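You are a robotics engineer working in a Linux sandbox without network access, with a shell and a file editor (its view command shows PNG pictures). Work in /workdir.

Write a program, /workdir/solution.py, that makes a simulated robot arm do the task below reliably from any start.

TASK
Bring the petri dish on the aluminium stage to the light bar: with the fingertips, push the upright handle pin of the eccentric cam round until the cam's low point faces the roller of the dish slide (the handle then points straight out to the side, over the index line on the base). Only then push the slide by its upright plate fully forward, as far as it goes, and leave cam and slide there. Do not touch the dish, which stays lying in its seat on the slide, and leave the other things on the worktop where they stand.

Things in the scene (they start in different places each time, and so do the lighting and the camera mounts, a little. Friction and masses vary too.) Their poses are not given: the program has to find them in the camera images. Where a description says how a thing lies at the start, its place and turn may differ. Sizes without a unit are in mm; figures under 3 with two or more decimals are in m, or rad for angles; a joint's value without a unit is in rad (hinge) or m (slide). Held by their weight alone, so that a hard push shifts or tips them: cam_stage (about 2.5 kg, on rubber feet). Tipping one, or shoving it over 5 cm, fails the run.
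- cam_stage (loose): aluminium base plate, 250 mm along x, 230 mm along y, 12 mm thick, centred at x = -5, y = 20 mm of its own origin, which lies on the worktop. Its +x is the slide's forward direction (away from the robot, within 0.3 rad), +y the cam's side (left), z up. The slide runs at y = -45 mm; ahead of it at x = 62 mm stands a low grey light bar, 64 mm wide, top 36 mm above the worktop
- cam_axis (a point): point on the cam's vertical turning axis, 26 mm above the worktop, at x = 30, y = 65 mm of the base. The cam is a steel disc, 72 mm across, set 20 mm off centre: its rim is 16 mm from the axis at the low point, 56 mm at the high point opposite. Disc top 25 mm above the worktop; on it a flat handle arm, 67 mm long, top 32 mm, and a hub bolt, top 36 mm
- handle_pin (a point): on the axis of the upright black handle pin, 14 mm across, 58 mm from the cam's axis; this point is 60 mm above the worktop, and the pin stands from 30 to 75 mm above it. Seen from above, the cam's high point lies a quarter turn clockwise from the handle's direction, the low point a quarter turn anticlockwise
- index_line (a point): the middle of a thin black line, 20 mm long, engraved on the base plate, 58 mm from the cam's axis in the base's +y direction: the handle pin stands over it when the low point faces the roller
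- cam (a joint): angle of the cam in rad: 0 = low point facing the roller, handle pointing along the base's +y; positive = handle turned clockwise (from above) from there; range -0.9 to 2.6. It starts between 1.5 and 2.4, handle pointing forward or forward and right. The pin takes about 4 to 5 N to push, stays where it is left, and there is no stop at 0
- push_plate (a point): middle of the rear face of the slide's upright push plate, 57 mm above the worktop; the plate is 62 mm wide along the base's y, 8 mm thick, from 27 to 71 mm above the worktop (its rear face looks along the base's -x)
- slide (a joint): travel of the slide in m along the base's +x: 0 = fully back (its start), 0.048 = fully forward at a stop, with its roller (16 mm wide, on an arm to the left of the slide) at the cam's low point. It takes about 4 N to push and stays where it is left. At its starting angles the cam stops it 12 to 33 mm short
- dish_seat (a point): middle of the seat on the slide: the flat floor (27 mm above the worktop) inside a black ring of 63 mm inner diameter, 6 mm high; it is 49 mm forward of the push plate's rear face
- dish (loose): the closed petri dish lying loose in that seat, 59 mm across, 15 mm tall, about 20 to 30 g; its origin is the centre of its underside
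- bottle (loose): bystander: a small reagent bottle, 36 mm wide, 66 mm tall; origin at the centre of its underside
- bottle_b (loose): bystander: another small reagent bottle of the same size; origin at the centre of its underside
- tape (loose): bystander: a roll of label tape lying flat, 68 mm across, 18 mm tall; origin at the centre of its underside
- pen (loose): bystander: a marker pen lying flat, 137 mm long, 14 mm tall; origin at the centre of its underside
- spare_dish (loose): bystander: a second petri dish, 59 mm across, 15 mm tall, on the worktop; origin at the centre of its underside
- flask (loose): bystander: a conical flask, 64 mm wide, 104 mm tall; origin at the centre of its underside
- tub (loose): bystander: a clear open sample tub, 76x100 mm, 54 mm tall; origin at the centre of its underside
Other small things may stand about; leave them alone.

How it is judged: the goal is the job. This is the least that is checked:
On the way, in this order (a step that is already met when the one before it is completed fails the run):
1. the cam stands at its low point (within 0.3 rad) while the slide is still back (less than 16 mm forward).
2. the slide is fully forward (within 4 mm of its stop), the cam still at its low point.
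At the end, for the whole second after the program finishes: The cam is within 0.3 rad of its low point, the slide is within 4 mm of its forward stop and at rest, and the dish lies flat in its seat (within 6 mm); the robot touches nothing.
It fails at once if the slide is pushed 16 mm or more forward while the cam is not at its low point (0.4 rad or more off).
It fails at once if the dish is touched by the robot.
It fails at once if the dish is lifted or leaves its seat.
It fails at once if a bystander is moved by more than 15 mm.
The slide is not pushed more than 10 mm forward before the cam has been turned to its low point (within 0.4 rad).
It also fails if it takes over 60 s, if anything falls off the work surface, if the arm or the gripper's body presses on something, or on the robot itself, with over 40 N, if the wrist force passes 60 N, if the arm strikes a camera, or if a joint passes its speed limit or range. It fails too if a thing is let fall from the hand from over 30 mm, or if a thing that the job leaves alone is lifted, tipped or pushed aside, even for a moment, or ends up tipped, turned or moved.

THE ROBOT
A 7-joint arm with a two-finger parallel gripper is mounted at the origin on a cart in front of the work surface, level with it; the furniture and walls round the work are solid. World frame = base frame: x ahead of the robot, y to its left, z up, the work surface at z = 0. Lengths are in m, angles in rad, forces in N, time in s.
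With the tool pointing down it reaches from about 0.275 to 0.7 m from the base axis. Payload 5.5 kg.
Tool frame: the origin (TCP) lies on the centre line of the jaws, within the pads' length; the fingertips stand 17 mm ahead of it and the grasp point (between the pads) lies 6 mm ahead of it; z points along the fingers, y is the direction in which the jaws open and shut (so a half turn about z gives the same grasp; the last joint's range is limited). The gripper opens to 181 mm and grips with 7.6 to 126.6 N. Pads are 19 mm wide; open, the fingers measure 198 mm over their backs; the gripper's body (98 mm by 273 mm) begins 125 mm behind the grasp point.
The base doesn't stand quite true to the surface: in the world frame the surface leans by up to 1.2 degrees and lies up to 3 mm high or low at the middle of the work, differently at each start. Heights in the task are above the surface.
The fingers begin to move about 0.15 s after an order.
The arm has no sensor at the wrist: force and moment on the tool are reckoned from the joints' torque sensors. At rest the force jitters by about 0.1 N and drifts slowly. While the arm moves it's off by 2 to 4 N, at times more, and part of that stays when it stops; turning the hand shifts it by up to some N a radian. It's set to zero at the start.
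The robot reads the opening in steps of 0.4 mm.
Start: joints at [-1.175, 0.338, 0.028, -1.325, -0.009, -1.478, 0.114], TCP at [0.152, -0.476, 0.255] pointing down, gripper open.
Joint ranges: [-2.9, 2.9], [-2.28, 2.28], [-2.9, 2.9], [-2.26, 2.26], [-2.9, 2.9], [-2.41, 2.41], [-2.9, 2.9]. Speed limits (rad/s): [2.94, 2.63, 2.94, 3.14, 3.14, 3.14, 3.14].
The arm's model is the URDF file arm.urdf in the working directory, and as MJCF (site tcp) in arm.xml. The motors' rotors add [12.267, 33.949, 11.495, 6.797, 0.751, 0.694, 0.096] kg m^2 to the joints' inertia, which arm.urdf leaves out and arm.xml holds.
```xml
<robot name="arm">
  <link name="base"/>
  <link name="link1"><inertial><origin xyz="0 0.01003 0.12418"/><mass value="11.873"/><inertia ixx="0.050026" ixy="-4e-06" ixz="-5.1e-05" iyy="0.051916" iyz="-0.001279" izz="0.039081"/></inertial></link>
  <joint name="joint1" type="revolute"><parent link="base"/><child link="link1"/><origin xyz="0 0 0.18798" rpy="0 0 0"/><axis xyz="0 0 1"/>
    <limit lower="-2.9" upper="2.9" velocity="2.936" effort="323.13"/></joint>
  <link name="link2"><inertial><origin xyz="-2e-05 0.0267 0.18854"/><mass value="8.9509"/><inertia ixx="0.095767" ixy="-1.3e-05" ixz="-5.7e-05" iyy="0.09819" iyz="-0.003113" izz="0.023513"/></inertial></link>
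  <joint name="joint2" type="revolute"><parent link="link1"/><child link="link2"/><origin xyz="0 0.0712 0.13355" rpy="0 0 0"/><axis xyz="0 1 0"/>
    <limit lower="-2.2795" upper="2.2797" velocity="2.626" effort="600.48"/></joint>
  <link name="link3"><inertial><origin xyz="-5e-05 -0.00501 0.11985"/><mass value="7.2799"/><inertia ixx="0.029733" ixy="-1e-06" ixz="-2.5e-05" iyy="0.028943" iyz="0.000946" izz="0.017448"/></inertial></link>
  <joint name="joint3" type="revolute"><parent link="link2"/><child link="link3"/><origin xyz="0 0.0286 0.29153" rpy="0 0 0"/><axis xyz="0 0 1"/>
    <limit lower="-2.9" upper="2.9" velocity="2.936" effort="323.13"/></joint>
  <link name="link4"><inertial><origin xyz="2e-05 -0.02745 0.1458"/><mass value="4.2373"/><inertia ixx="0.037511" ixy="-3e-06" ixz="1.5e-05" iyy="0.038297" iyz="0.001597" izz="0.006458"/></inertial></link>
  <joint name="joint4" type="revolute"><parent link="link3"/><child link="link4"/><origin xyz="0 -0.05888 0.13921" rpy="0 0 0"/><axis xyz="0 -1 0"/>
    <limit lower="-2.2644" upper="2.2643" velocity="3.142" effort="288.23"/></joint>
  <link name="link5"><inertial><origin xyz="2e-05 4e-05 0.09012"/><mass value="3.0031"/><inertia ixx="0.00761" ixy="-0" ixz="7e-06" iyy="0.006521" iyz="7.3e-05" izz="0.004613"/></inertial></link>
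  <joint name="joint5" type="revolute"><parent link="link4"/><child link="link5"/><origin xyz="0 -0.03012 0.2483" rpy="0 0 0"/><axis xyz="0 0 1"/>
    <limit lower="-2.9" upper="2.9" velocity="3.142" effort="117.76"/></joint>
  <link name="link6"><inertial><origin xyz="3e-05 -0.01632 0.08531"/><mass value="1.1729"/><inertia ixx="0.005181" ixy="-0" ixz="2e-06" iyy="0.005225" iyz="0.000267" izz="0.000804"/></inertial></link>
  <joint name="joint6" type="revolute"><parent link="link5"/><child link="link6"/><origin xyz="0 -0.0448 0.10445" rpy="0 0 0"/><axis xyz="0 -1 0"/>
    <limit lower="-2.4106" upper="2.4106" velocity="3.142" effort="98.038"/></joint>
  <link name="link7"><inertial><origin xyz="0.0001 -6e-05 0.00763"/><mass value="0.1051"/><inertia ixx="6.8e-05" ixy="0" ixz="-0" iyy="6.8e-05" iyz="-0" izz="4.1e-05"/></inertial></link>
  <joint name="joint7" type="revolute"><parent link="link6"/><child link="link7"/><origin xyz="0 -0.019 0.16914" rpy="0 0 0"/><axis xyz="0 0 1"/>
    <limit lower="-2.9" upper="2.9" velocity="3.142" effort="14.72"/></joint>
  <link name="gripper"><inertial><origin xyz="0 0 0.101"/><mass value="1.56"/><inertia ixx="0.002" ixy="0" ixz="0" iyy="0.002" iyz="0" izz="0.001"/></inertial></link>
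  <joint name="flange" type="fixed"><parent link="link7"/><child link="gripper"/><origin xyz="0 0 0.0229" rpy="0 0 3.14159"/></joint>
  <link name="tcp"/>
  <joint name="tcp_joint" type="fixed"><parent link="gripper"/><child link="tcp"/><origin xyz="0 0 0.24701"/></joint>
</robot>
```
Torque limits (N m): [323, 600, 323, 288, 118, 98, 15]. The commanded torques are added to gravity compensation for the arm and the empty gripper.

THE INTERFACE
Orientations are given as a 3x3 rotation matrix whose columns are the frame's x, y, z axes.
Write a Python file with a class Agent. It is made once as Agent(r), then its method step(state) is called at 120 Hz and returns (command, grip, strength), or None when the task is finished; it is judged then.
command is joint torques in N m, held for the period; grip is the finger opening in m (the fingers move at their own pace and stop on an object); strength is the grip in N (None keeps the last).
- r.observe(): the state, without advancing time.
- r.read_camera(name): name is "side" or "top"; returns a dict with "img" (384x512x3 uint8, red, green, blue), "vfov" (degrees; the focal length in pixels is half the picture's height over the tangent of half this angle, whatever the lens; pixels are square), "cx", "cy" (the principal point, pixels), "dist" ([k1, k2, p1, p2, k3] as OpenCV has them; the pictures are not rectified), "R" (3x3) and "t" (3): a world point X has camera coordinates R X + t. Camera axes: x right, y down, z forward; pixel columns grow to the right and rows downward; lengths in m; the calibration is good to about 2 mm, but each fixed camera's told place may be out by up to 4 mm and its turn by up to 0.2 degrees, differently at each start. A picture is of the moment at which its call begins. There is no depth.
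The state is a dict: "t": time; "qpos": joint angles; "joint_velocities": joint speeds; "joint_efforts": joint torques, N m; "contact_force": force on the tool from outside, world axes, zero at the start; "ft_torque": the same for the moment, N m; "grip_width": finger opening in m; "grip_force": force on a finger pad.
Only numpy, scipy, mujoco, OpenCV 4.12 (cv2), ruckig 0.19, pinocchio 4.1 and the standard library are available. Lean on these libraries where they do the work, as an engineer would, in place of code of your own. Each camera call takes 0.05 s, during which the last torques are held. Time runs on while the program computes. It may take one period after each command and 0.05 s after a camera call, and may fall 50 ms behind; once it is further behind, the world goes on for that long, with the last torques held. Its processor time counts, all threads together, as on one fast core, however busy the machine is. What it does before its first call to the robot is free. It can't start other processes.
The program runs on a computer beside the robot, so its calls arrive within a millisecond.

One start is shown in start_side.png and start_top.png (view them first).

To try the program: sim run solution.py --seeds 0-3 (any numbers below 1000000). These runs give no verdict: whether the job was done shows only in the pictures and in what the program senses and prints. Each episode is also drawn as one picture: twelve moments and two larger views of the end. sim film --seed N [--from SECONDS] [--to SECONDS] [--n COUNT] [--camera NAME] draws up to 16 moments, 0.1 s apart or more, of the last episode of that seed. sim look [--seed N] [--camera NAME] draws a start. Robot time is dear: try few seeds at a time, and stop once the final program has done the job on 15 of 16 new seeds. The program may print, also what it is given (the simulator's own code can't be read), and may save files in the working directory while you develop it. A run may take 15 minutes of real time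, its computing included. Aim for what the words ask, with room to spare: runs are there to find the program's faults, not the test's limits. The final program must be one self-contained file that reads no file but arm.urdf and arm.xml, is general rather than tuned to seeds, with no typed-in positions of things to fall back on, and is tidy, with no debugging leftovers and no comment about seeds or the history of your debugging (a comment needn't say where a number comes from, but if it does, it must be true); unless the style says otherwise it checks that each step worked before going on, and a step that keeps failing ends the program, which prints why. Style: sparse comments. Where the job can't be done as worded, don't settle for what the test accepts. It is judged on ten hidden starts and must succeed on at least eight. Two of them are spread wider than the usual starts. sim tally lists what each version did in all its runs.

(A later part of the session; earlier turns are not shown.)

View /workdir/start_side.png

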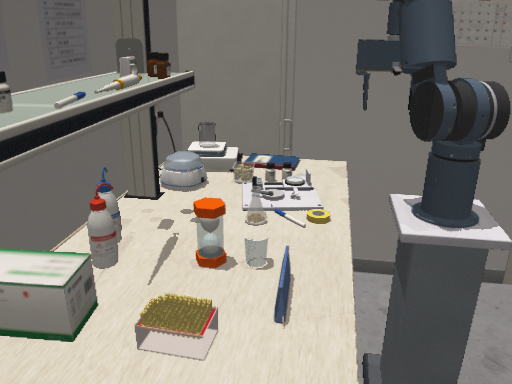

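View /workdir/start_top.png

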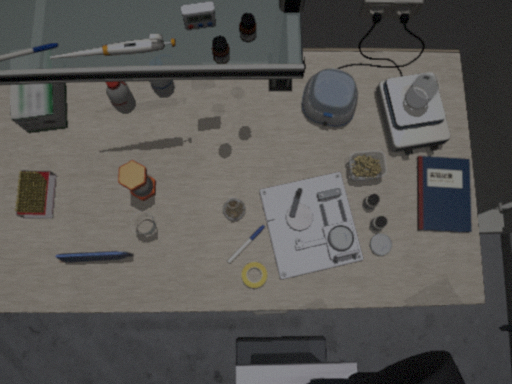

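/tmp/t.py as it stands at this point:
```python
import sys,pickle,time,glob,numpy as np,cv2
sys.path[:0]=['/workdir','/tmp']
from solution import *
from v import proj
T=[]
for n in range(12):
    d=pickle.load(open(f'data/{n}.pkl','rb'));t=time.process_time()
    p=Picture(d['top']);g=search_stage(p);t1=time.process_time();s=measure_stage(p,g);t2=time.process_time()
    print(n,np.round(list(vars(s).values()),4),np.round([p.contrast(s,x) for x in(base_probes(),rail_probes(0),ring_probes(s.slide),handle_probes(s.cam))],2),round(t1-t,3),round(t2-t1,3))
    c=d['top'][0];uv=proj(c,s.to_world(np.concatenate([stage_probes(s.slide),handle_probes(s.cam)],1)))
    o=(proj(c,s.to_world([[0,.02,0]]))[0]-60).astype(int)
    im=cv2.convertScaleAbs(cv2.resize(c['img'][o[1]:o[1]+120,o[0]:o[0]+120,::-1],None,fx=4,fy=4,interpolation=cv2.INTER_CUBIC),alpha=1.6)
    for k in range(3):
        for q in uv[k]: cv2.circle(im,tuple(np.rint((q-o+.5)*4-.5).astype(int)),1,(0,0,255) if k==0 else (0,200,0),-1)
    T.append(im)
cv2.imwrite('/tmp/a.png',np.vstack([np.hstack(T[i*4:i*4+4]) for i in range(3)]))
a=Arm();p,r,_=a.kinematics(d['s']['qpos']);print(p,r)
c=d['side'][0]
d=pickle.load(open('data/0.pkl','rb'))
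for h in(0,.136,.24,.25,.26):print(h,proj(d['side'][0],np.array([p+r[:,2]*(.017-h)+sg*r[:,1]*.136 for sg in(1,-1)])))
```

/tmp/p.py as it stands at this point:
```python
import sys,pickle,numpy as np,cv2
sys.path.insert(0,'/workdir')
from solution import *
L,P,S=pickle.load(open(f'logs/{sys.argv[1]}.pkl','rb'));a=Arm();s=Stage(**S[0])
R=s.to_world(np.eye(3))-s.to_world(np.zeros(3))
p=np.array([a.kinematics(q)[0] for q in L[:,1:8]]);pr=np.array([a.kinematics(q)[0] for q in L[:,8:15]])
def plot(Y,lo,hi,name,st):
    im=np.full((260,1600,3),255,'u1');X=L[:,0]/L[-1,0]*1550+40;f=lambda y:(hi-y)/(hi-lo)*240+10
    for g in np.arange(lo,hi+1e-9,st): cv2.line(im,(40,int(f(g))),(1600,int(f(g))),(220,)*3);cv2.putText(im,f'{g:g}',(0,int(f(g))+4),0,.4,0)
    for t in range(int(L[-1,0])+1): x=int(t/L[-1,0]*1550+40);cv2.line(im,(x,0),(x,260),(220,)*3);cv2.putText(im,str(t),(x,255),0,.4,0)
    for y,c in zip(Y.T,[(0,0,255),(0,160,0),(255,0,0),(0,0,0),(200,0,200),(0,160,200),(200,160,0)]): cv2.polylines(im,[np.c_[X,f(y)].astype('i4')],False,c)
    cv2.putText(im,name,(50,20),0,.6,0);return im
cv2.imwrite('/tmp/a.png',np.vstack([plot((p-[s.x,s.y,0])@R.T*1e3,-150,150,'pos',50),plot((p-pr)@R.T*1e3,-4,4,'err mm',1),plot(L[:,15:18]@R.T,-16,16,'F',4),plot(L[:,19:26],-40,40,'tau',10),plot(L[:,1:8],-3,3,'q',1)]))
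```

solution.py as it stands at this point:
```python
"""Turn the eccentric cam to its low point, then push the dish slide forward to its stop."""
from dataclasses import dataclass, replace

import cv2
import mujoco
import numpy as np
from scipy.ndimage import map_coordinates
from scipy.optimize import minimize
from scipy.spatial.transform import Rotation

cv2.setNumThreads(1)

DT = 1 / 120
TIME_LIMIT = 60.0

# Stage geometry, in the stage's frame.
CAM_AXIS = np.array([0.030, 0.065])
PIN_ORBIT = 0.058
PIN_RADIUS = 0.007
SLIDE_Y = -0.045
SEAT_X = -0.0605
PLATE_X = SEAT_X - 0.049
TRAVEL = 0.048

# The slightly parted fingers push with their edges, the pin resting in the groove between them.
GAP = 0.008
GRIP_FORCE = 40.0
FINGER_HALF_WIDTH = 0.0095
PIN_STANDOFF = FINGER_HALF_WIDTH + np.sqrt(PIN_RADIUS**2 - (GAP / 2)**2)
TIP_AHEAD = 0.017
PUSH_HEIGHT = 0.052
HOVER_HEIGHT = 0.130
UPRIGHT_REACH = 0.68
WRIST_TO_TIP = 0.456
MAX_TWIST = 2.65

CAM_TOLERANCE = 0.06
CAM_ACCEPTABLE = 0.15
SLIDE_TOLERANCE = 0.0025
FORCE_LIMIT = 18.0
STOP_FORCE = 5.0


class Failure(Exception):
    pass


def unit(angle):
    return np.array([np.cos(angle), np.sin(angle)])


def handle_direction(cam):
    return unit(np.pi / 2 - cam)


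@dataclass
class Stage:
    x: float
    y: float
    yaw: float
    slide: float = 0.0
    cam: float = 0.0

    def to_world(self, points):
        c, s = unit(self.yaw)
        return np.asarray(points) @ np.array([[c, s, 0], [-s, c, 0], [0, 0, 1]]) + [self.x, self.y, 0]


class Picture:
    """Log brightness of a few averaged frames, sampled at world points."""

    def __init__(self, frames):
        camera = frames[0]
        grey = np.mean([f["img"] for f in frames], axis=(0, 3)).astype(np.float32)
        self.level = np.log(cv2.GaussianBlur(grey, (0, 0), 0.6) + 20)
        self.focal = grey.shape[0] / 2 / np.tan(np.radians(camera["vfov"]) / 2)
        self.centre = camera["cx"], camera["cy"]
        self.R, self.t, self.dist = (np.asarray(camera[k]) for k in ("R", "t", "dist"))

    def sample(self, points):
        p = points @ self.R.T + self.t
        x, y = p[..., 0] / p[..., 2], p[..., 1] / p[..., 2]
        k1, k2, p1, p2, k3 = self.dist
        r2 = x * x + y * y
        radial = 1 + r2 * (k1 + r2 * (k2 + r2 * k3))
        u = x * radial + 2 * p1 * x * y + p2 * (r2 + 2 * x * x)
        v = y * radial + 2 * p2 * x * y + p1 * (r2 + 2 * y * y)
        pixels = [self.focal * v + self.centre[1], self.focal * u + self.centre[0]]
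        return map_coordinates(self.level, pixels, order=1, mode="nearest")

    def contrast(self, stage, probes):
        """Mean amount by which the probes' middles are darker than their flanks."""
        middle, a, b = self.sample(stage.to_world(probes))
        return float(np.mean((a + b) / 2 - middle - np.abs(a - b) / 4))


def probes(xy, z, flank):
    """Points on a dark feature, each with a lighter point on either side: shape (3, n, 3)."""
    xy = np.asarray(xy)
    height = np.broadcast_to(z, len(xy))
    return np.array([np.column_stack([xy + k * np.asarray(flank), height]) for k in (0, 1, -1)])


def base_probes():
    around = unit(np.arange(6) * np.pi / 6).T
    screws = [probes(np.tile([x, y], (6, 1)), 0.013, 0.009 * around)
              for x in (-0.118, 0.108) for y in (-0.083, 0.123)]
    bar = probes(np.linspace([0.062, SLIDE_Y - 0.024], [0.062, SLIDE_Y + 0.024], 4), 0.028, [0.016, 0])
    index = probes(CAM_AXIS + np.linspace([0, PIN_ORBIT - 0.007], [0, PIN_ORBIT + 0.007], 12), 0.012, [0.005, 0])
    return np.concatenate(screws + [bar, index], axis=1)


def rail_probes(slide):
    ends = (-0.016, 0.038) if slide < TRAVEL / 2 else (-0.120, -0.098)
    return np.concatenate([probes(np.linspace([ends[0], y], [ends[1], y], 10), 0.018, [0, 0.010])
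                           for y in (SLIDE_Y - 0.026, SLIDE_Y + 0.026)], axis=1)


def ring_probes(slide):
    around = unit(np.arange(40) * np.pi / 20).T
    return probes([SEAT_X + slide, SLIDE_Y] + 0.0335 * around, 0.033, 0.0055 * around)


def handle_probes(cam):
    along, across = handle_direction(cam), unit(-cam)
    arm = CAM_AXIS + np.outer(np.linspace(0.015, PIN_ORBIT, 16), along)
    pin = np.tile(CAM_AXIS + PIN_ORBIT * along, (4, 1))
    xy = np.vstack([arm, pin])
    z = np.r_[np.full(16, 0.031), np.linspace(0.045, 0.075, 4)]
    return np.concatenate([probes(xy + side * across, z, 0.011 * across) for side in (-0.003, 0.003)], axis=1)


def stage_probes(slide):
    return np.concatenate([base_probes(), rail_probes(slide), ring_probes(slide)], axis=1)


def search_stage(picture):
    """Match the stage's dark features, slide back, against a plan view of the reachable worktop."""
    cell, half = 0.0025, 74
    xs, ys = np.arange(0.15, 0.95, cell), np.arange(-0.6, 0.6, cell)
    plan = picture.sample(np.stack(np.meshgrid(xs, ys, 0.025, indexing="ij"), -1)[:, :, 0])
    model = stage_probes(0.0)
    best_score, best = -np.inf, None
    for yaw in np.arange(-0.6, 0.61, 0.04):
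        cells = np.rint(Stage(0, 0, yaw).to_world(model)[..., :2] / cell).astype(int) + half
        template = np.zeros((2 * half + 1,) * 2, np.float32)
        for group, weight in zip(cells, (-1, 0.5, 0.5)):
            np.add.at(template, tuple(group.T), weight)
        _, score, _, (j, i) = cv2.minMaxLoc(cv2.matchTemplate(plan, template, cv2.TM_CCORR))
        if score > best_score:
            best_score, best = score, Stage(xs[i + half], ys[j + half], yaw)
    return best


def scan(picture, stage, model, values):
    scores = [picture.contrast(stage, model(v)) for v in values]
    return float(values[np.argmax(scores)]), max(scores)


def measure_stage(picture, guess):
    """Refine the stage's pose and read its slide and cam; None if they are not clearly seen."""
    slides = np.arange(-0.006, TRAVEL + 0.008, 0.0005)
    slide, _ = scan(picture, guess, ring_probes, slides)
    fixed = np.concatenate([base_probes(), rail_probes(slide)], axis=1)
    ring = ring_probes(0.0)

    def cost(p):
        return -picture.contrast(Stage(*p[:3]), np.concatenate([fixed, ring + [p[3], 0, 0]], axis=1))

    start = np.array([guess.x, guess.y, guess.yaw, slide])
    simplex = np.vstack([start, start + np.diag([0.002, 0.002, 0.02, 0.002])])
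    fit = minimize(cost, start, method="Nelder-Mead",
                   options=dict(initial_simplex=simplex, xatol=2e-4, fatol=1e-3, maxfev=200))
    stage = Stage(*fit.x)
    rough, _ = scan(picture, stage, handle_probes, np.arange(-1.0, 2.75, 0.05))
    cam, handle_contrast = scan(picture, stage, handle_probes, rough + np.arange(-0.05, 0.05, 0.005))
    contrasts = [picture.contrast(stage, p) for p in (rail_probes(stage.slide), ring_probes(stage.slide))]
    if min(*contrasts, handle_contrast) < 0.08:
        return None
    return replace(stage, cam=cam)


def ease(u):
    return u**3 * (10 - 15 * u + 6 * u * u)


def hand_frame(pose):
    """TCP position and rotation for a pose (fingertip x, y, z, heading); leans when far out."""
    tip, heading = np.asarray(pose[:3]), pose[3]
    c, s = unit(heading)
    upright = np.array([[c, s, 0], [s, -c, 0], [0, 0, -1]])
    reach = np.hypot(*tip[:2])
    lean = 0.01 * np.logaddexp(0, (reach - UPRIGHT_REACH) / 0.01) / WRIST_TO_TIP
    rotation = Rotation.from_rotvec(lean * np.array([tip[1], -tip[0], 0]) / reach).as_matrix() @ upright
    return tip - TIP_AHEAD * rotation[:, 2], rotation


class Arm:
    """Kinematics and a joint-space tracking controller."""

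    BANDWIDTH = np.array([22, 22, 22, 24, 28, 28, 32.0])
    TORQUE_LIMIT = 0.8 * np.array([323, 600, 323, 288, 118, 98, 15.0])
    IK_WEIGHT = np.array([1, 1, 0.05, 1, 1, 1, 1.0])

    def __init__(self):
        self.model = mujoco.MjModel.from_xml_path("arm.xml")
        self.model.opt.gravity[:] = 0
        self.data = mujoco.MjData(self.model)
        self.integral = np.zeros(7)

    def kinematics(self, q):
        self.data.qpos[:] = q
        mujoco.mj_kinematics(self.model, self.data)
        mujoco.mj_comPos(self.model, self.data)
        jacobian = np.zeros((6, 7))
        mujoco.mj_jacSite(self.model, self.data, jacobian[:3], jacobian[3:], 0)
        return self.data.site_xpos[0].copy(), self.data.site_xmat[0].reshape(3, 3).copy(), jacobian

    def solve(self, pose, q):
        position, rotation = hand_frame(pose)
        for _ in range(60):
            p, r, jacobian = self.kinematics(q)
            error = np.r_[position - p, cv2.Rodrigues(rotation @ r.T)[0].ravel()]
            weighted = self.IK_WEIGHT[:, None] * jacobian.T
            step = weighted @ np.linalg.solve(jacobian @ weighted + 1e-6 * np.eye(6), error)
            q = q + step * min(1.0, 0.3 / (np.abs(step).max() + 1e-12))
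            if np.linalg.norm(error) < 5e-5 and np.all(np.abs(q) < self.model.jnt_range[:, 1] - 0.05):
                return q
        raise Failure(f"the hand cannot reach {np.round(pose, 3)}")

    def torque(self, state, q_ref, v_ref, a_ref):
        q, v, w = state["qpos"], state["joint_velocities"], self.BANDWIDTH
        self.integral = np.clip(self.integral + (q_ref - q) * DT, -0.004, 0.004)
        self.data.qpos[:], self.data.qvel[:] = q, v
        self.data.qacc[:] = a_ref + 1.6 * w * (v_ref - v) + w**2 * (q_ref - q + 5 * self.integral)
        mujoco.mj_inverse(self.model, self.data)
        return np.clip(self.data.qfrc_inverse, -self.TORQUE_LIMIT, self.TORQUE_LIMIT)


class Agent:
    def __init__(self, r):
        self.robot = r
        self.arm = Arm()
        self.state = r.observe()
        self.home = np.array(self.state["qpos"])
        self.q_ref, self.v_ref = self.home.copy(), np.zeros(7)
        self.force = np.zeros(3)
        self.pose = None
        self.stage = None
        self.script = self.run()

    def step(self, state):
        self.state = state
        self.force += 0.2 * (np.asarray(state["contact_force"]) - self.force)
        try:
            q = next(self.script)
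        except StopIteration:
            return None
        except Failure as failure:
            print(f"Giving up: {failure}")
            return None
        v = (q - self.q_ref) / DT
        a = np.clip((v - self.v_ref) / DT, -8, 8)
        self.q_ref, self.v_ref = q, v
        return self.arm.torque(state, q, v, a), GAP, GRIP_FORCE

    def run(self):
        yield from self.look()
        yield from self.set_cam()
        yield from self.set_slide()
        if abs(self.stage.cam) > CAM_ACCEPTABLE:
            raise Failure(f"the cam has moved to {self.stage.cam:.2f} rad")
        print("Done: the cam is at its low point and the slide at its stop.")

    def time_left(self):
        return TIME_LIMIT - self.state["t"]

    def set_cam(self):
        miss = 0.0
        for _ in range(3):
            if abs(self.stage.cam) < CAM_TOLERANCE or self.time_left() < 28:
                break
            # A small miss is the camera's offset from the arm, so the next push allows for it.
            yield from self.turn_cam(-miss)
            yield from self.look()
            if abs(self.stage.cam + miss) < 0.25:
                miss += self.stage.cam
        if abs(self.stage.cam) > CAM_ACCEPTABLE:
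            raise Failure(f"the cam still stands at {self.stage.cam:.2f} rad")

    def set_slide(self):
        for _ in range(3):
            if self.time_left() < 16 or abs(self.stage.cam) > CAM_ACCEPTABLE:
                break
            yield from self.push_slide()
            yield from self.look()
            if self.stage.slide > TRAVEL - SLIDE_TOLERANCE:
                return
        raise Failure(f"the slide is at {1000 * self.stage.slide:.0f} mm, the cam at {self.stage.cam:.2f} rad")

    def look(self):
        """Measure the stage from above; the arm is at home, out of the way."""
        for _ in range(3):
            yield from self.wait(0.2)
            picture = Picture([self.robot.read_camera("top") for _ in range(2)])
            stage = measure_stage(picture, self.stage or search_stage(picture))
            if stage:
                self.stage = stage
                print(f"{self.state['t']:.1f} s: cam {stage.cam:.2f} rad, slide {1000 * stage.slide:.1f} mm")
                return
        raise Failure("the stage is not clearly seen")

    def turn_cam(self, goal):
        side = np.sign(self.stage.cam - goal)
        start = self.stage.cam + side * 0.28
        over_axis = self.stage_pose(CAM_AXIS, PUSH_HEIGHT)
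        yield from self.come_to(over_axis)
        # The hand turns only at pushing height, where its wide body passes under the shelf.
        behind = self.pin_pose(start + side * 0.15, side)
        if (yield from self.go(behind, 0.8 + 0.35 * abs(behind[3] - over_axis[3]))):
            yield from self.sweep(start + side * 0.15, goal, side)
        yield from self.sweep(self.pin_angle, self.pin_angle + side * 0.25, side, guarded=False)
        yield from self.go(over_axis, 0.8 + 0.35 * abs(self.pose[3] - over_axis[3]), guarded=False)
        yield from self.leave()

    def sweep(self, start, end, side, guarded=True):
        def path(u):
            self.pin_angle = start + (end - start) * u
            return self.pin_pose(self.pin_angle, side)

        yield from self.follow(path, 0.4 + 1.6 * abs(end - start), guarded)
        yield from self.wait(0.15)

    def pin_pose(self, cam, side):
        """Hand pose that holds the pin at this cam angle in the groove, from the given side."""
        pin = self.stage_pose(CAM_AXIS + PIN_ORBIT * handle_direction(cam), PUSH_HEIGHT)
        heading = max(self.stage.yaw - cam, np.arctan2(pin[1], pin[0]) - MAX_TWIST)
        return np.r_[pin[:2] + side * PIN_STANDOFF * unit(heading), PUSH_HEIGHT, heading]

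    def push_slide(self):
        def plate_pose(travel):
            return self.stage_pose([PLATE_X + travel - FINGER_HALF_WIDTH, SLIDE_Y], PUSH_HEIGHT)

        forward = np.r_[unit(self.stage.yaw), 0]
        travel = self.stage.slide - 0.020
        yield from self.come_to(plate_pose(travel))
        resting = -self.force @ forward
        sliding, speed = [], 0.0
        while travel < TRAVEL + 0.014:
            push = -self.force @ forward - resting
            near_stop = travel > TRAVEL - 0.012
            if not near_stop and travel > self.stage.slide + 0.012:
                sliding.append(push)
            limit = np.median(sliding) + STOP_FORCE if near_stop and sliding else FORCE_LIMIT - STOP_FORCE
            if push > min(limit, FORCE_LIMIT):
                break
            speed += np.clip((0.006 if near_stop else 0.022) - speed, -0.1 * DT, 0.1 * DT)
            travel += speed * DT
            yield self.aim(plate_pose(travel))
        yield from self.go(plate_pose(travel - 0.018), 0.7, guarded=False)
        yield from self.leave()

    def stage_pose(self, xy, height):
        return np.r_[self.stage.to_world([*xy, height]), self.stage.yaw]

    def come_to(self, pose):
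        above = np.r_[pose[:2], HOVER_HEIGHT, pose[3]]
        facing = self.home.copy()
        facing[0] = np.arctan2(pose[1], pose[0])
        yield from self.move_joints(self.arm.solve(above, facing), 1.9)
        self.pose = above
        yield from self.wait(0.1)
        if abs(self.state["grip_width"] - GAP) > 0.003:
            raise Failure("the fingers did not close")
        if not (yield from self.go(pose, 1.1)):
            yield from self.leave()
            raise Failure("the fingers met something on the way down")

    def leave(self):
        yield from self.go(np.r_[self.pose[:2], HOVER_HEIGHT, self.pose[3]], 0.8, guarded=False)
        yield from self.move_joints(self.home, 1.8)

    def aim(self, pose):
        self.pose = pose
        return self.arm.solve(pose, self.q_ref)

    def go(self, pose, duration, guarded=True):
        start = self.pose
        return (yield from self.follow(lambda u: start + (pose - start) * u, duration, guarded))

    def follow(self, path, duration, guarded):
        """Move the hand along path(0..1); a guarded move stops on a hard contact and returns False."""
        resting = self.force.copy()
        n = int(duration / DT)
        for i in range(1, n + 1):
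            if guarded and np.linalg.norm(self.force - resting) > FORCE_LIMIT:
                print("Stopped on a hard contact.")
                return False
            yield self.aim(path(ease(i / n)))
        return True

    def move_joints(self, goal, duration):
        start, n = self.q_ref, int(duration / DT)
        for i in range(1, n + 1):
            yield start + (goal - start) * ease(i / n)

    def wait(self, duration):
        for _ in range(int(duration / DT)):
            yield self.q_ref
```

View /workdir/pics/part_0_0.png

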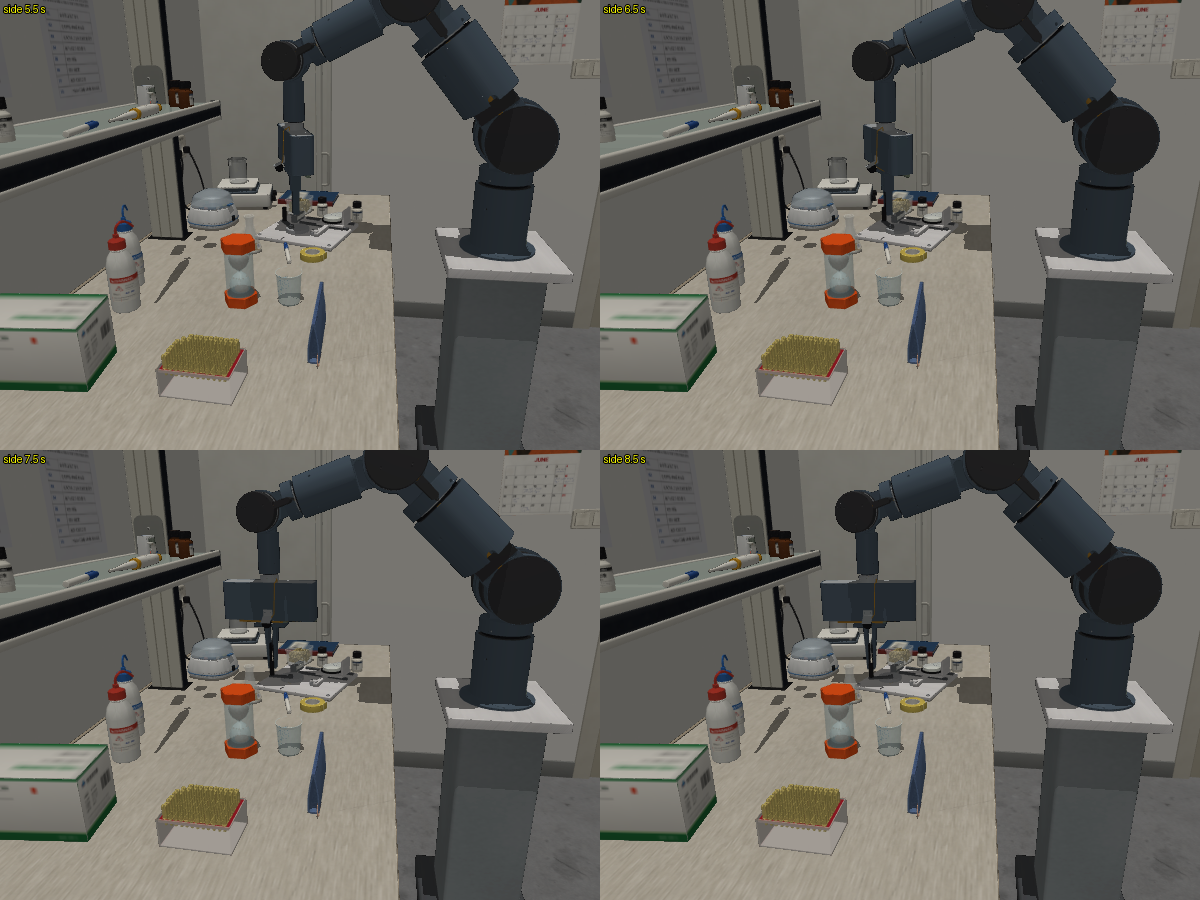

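```bash
cd /workdir; python - <<'E'
s=open('solution.py').read()
def rep(a,b):
    global s
    assert a in s,a
    s=s.replace(a,b)
rep('''    index = probes(CAM_AXIS + np.linspace([0, PIN_ORBIT - 0.007], [0, PIN_ORBIT + 0.007], 12), 0.012, [0.005, 0])
''','');rep("[bar, index]","[bar]")
rep("0.024], 4), 0.028","0.024], 2), 0.028")
rep("GAP = 0.008","GAP = 0.004")
rep("SEAT_X = -0.0605","SEAT_X = -0.061")
rep("    IK_WEIGHT = np.array([1, 1, 0.05, 1, 1, 1, 1.0])","    FRICTION = np.array([11, 23, 13, 16, 4.5, 3.3, 0.5])\n    IK_WEIGHT = np.array([1, 1, 0, 1, 1, 1, 1.0])")
rep("        return np.clip(self.data.qfrc_inverse, -self","        torque = self.data.qfrc_inverse + self.FRICTION * np.tanh(v_ref / 0.004)\n        return np.clip(torque, -self")
rep("FORCE_LIMIT = 18.0\n","FORCE_LIMIT = 16.0\nFORCE_CEILING = 35.0\n")
rep('''        resting = self.force.copy()
        n = int(duration / DT)
        for i in range(1, n + 1):
            if guarded and np.linalg.norm(self.force - resting) > FORCE_LIMIT:
''','''        # The force reading shifts as the hand turns, so it is compared with its recent level.
        level = self.force.copy()
        n = int(duration / DT)
        for i in range(1, n + 1):
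            level += (self.force - level) * DT / 0.6
            hard = np.linalg.norm(self.force - level) > FORCE_LIMIT or np.linalg.norm(self.force) > FORCE_CEILING
            if guarded and hard:
''')
rep("limit = np.median(sliding) + STOP_FORCE if near_stop and sliding else FORCE_LIMIT - STOP_FORCE","limit = np.median(sliding) + STOP_FORCE if near_stop and sliding else FORCE_LIMIT")
a=s.index("    def turn_cam");b=s.index("    def sweep")
s=s[:a]+'''    def turn_cam(self, goal):
        side = np.sign(self.stage.cam - goal)
        over_axis = self.stage_pose(CAM_AXIS, PUSH_HEIGHT)
        yield from self.come_to(over_axis)
        # The hand turns only at pushing height, where its wide body passes under the shelf.
        self.pin_angle = self.stage.cam + side * 0.4
        behind = self.pin_pose(self.pin_angle, side)
        if (yield from self.go(behind, 0.8 + 0.55 * abs(behind[3] - self.pose[3]))):
            yield from self.sweep(goal, side)
            yield from self.sweep(self.pin_angle + side * 0.25, side, guarded=False)
        yield from self.go(over_axis, 0.8 + 0.55 * abs(over_axis[3] - self.pose[3]), guarded=False)
        yield from self.leave()

'''+s[b:]
rep('''    def sweep(self, start, end, side, guarded=True):
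''','''    def sweep(self, end, side, guarded=True):
        start = self.pin_angle

''')
rep("        self.pose = None\n","        self.pose = None\n        self.pin_angle = None\n")
rep("0.4 + 1.6 * abs","0.4 + 1.8 * abs")
rep('''        self.q_ref, self.v_ref = q, v
        return self.arm.torque(state, q, v, a), GAP, GRIP_FORCE''','''        torque = self.arm.torque(state, self.q_ref, v, a)
        self.q_ref, self.v_ref = q, v
        return torque, GAP, GRIP_FORCE''')
open('solution.py','w').write(s)
E
python /tmp/t.py | head -12
cat > /tmp/r.py <<'E'
import sys,pickle;sys.path.insert(0,'/workdir')
from solution import *
L,P,S=pickle.load(open('logs/0.pkl','rb'));s=Stage(**S[0])
for i in range(0,len(P),2): s=measure_stage(Picture(P[i:i+2]),s);print(np.round(list(vars(s).values()),4))
E
python /tmp/r.py
cat solution.py /tmp/tail.py > dbg.py; sim run dbg.py --seeds 0; python /tmp/p.py 1
```

View /tmp/a.png

```text
0 [ 5.460e-01 -7.790e-02 -2.912e-01 -7.000e-04  2.330e+00] [0.23 0.72 0.29 0.63] 0.194 0.153
1 [5.661e-01 2.220e-02 2.760e-01 2.000e-04 1.920e+00] [0.16 0.57 0.34 0.55] 0.158 0.127
2 [ 5.657e-01 -1.000e-04 -2.477e-01 -2.000e-04  2.050e+00] [0.19 0.65 0.33 0.51] 0.167 0.135
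3 [ 5.285e-01 -6.510e-02  4.960e-02 -4.000e-04  2.185e+00] [0.2  0.72 0.28 0.64] 0.153 0.122
4 [ 5.594e-01 -8.600e-02 -2.533e-01 -2.000e-04  1.935e+00] [0.18 0.67 0.23 0.66] 0.17 0.126
5 [ 5.761e-01  1.170e-01 -1.314e-01  4.000e-04  1.800e+00] [0.17 0.65 0.22 0.62] 0.17 0.158
6 [ 5.863e-01  4.890e-02 -7.370e-02  2.000e-04  2.310e+00] [0.07 0.5  0.2  0.39] 0.165 0.157
7 [ 5.354e-01  3.770e-02  2.078e-01 -4.000e-04  2.015e+00] [0.25 0.68 0.22 0.64] 0.172 0.126
8 [5.809e-01 1.259e-01 1.705e-01 3.000e-04 2.165e+00] [0.13 0.67 0.23 0.63] 0.165 0.117
9 [ 5.238e-01 -2.370e-02  1.682e-01  7.000e-04  1.610e+00] [0.11 0.68 0.24 0.71] 0.159 0.138
10 [ 5.832e-01 -4.280e-02 -2.108e-01  2.000e-04  2.090e+00] [0.21 0.62 0.25 0.52] 0.157 0.135
11 [ 5.421e-01  8.620e-02 -2.794e-01 -1.000e-04  1.700e+00] [0.16 0.52 0.34 0.57] 0.159 0.133
[ 5.459e-01 -7.790e-02 -2.914e-01 -7.000e-04  2.330e+00]
[ 5.486e-01 -7.780e-02 -2.905e-01 -8.000e-04  1.020e+00]
[ 0.5485 -0.0778 -0.2916 -0.0007  0.03  ]
[ 0.5486 -0.0779 -0.2913  0.0475  0.03  ]
seed 0: ran (28.08 s)
  peaks (forces smoothed over 0.04 s; joint_speed as a share of its limit): {'wrist_N': 13.62, 'joint_speed': 0.66}
  printed:
    0.2 s: cam 2.34 rad, slide -0.8 mm
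    15.8 s: cam 0.04 rad, slide -0.8 mm
    26.7 s: cam 0.03 rad, slide 47.4 mm
    Done: the cam is at its low point and the slide at its stop.
    log 1 [[0.546, -0.0779, -0.2912, -0.0008, 2.335], [0.546, -0.0779, -0.2913, -0.0008, 0.04], [0.5462, -0.0782, -0.2936, 0.0474, 0.03]]
seed 0 drawn, picture: /workdir/pics/film_14_0.png
1 run
```

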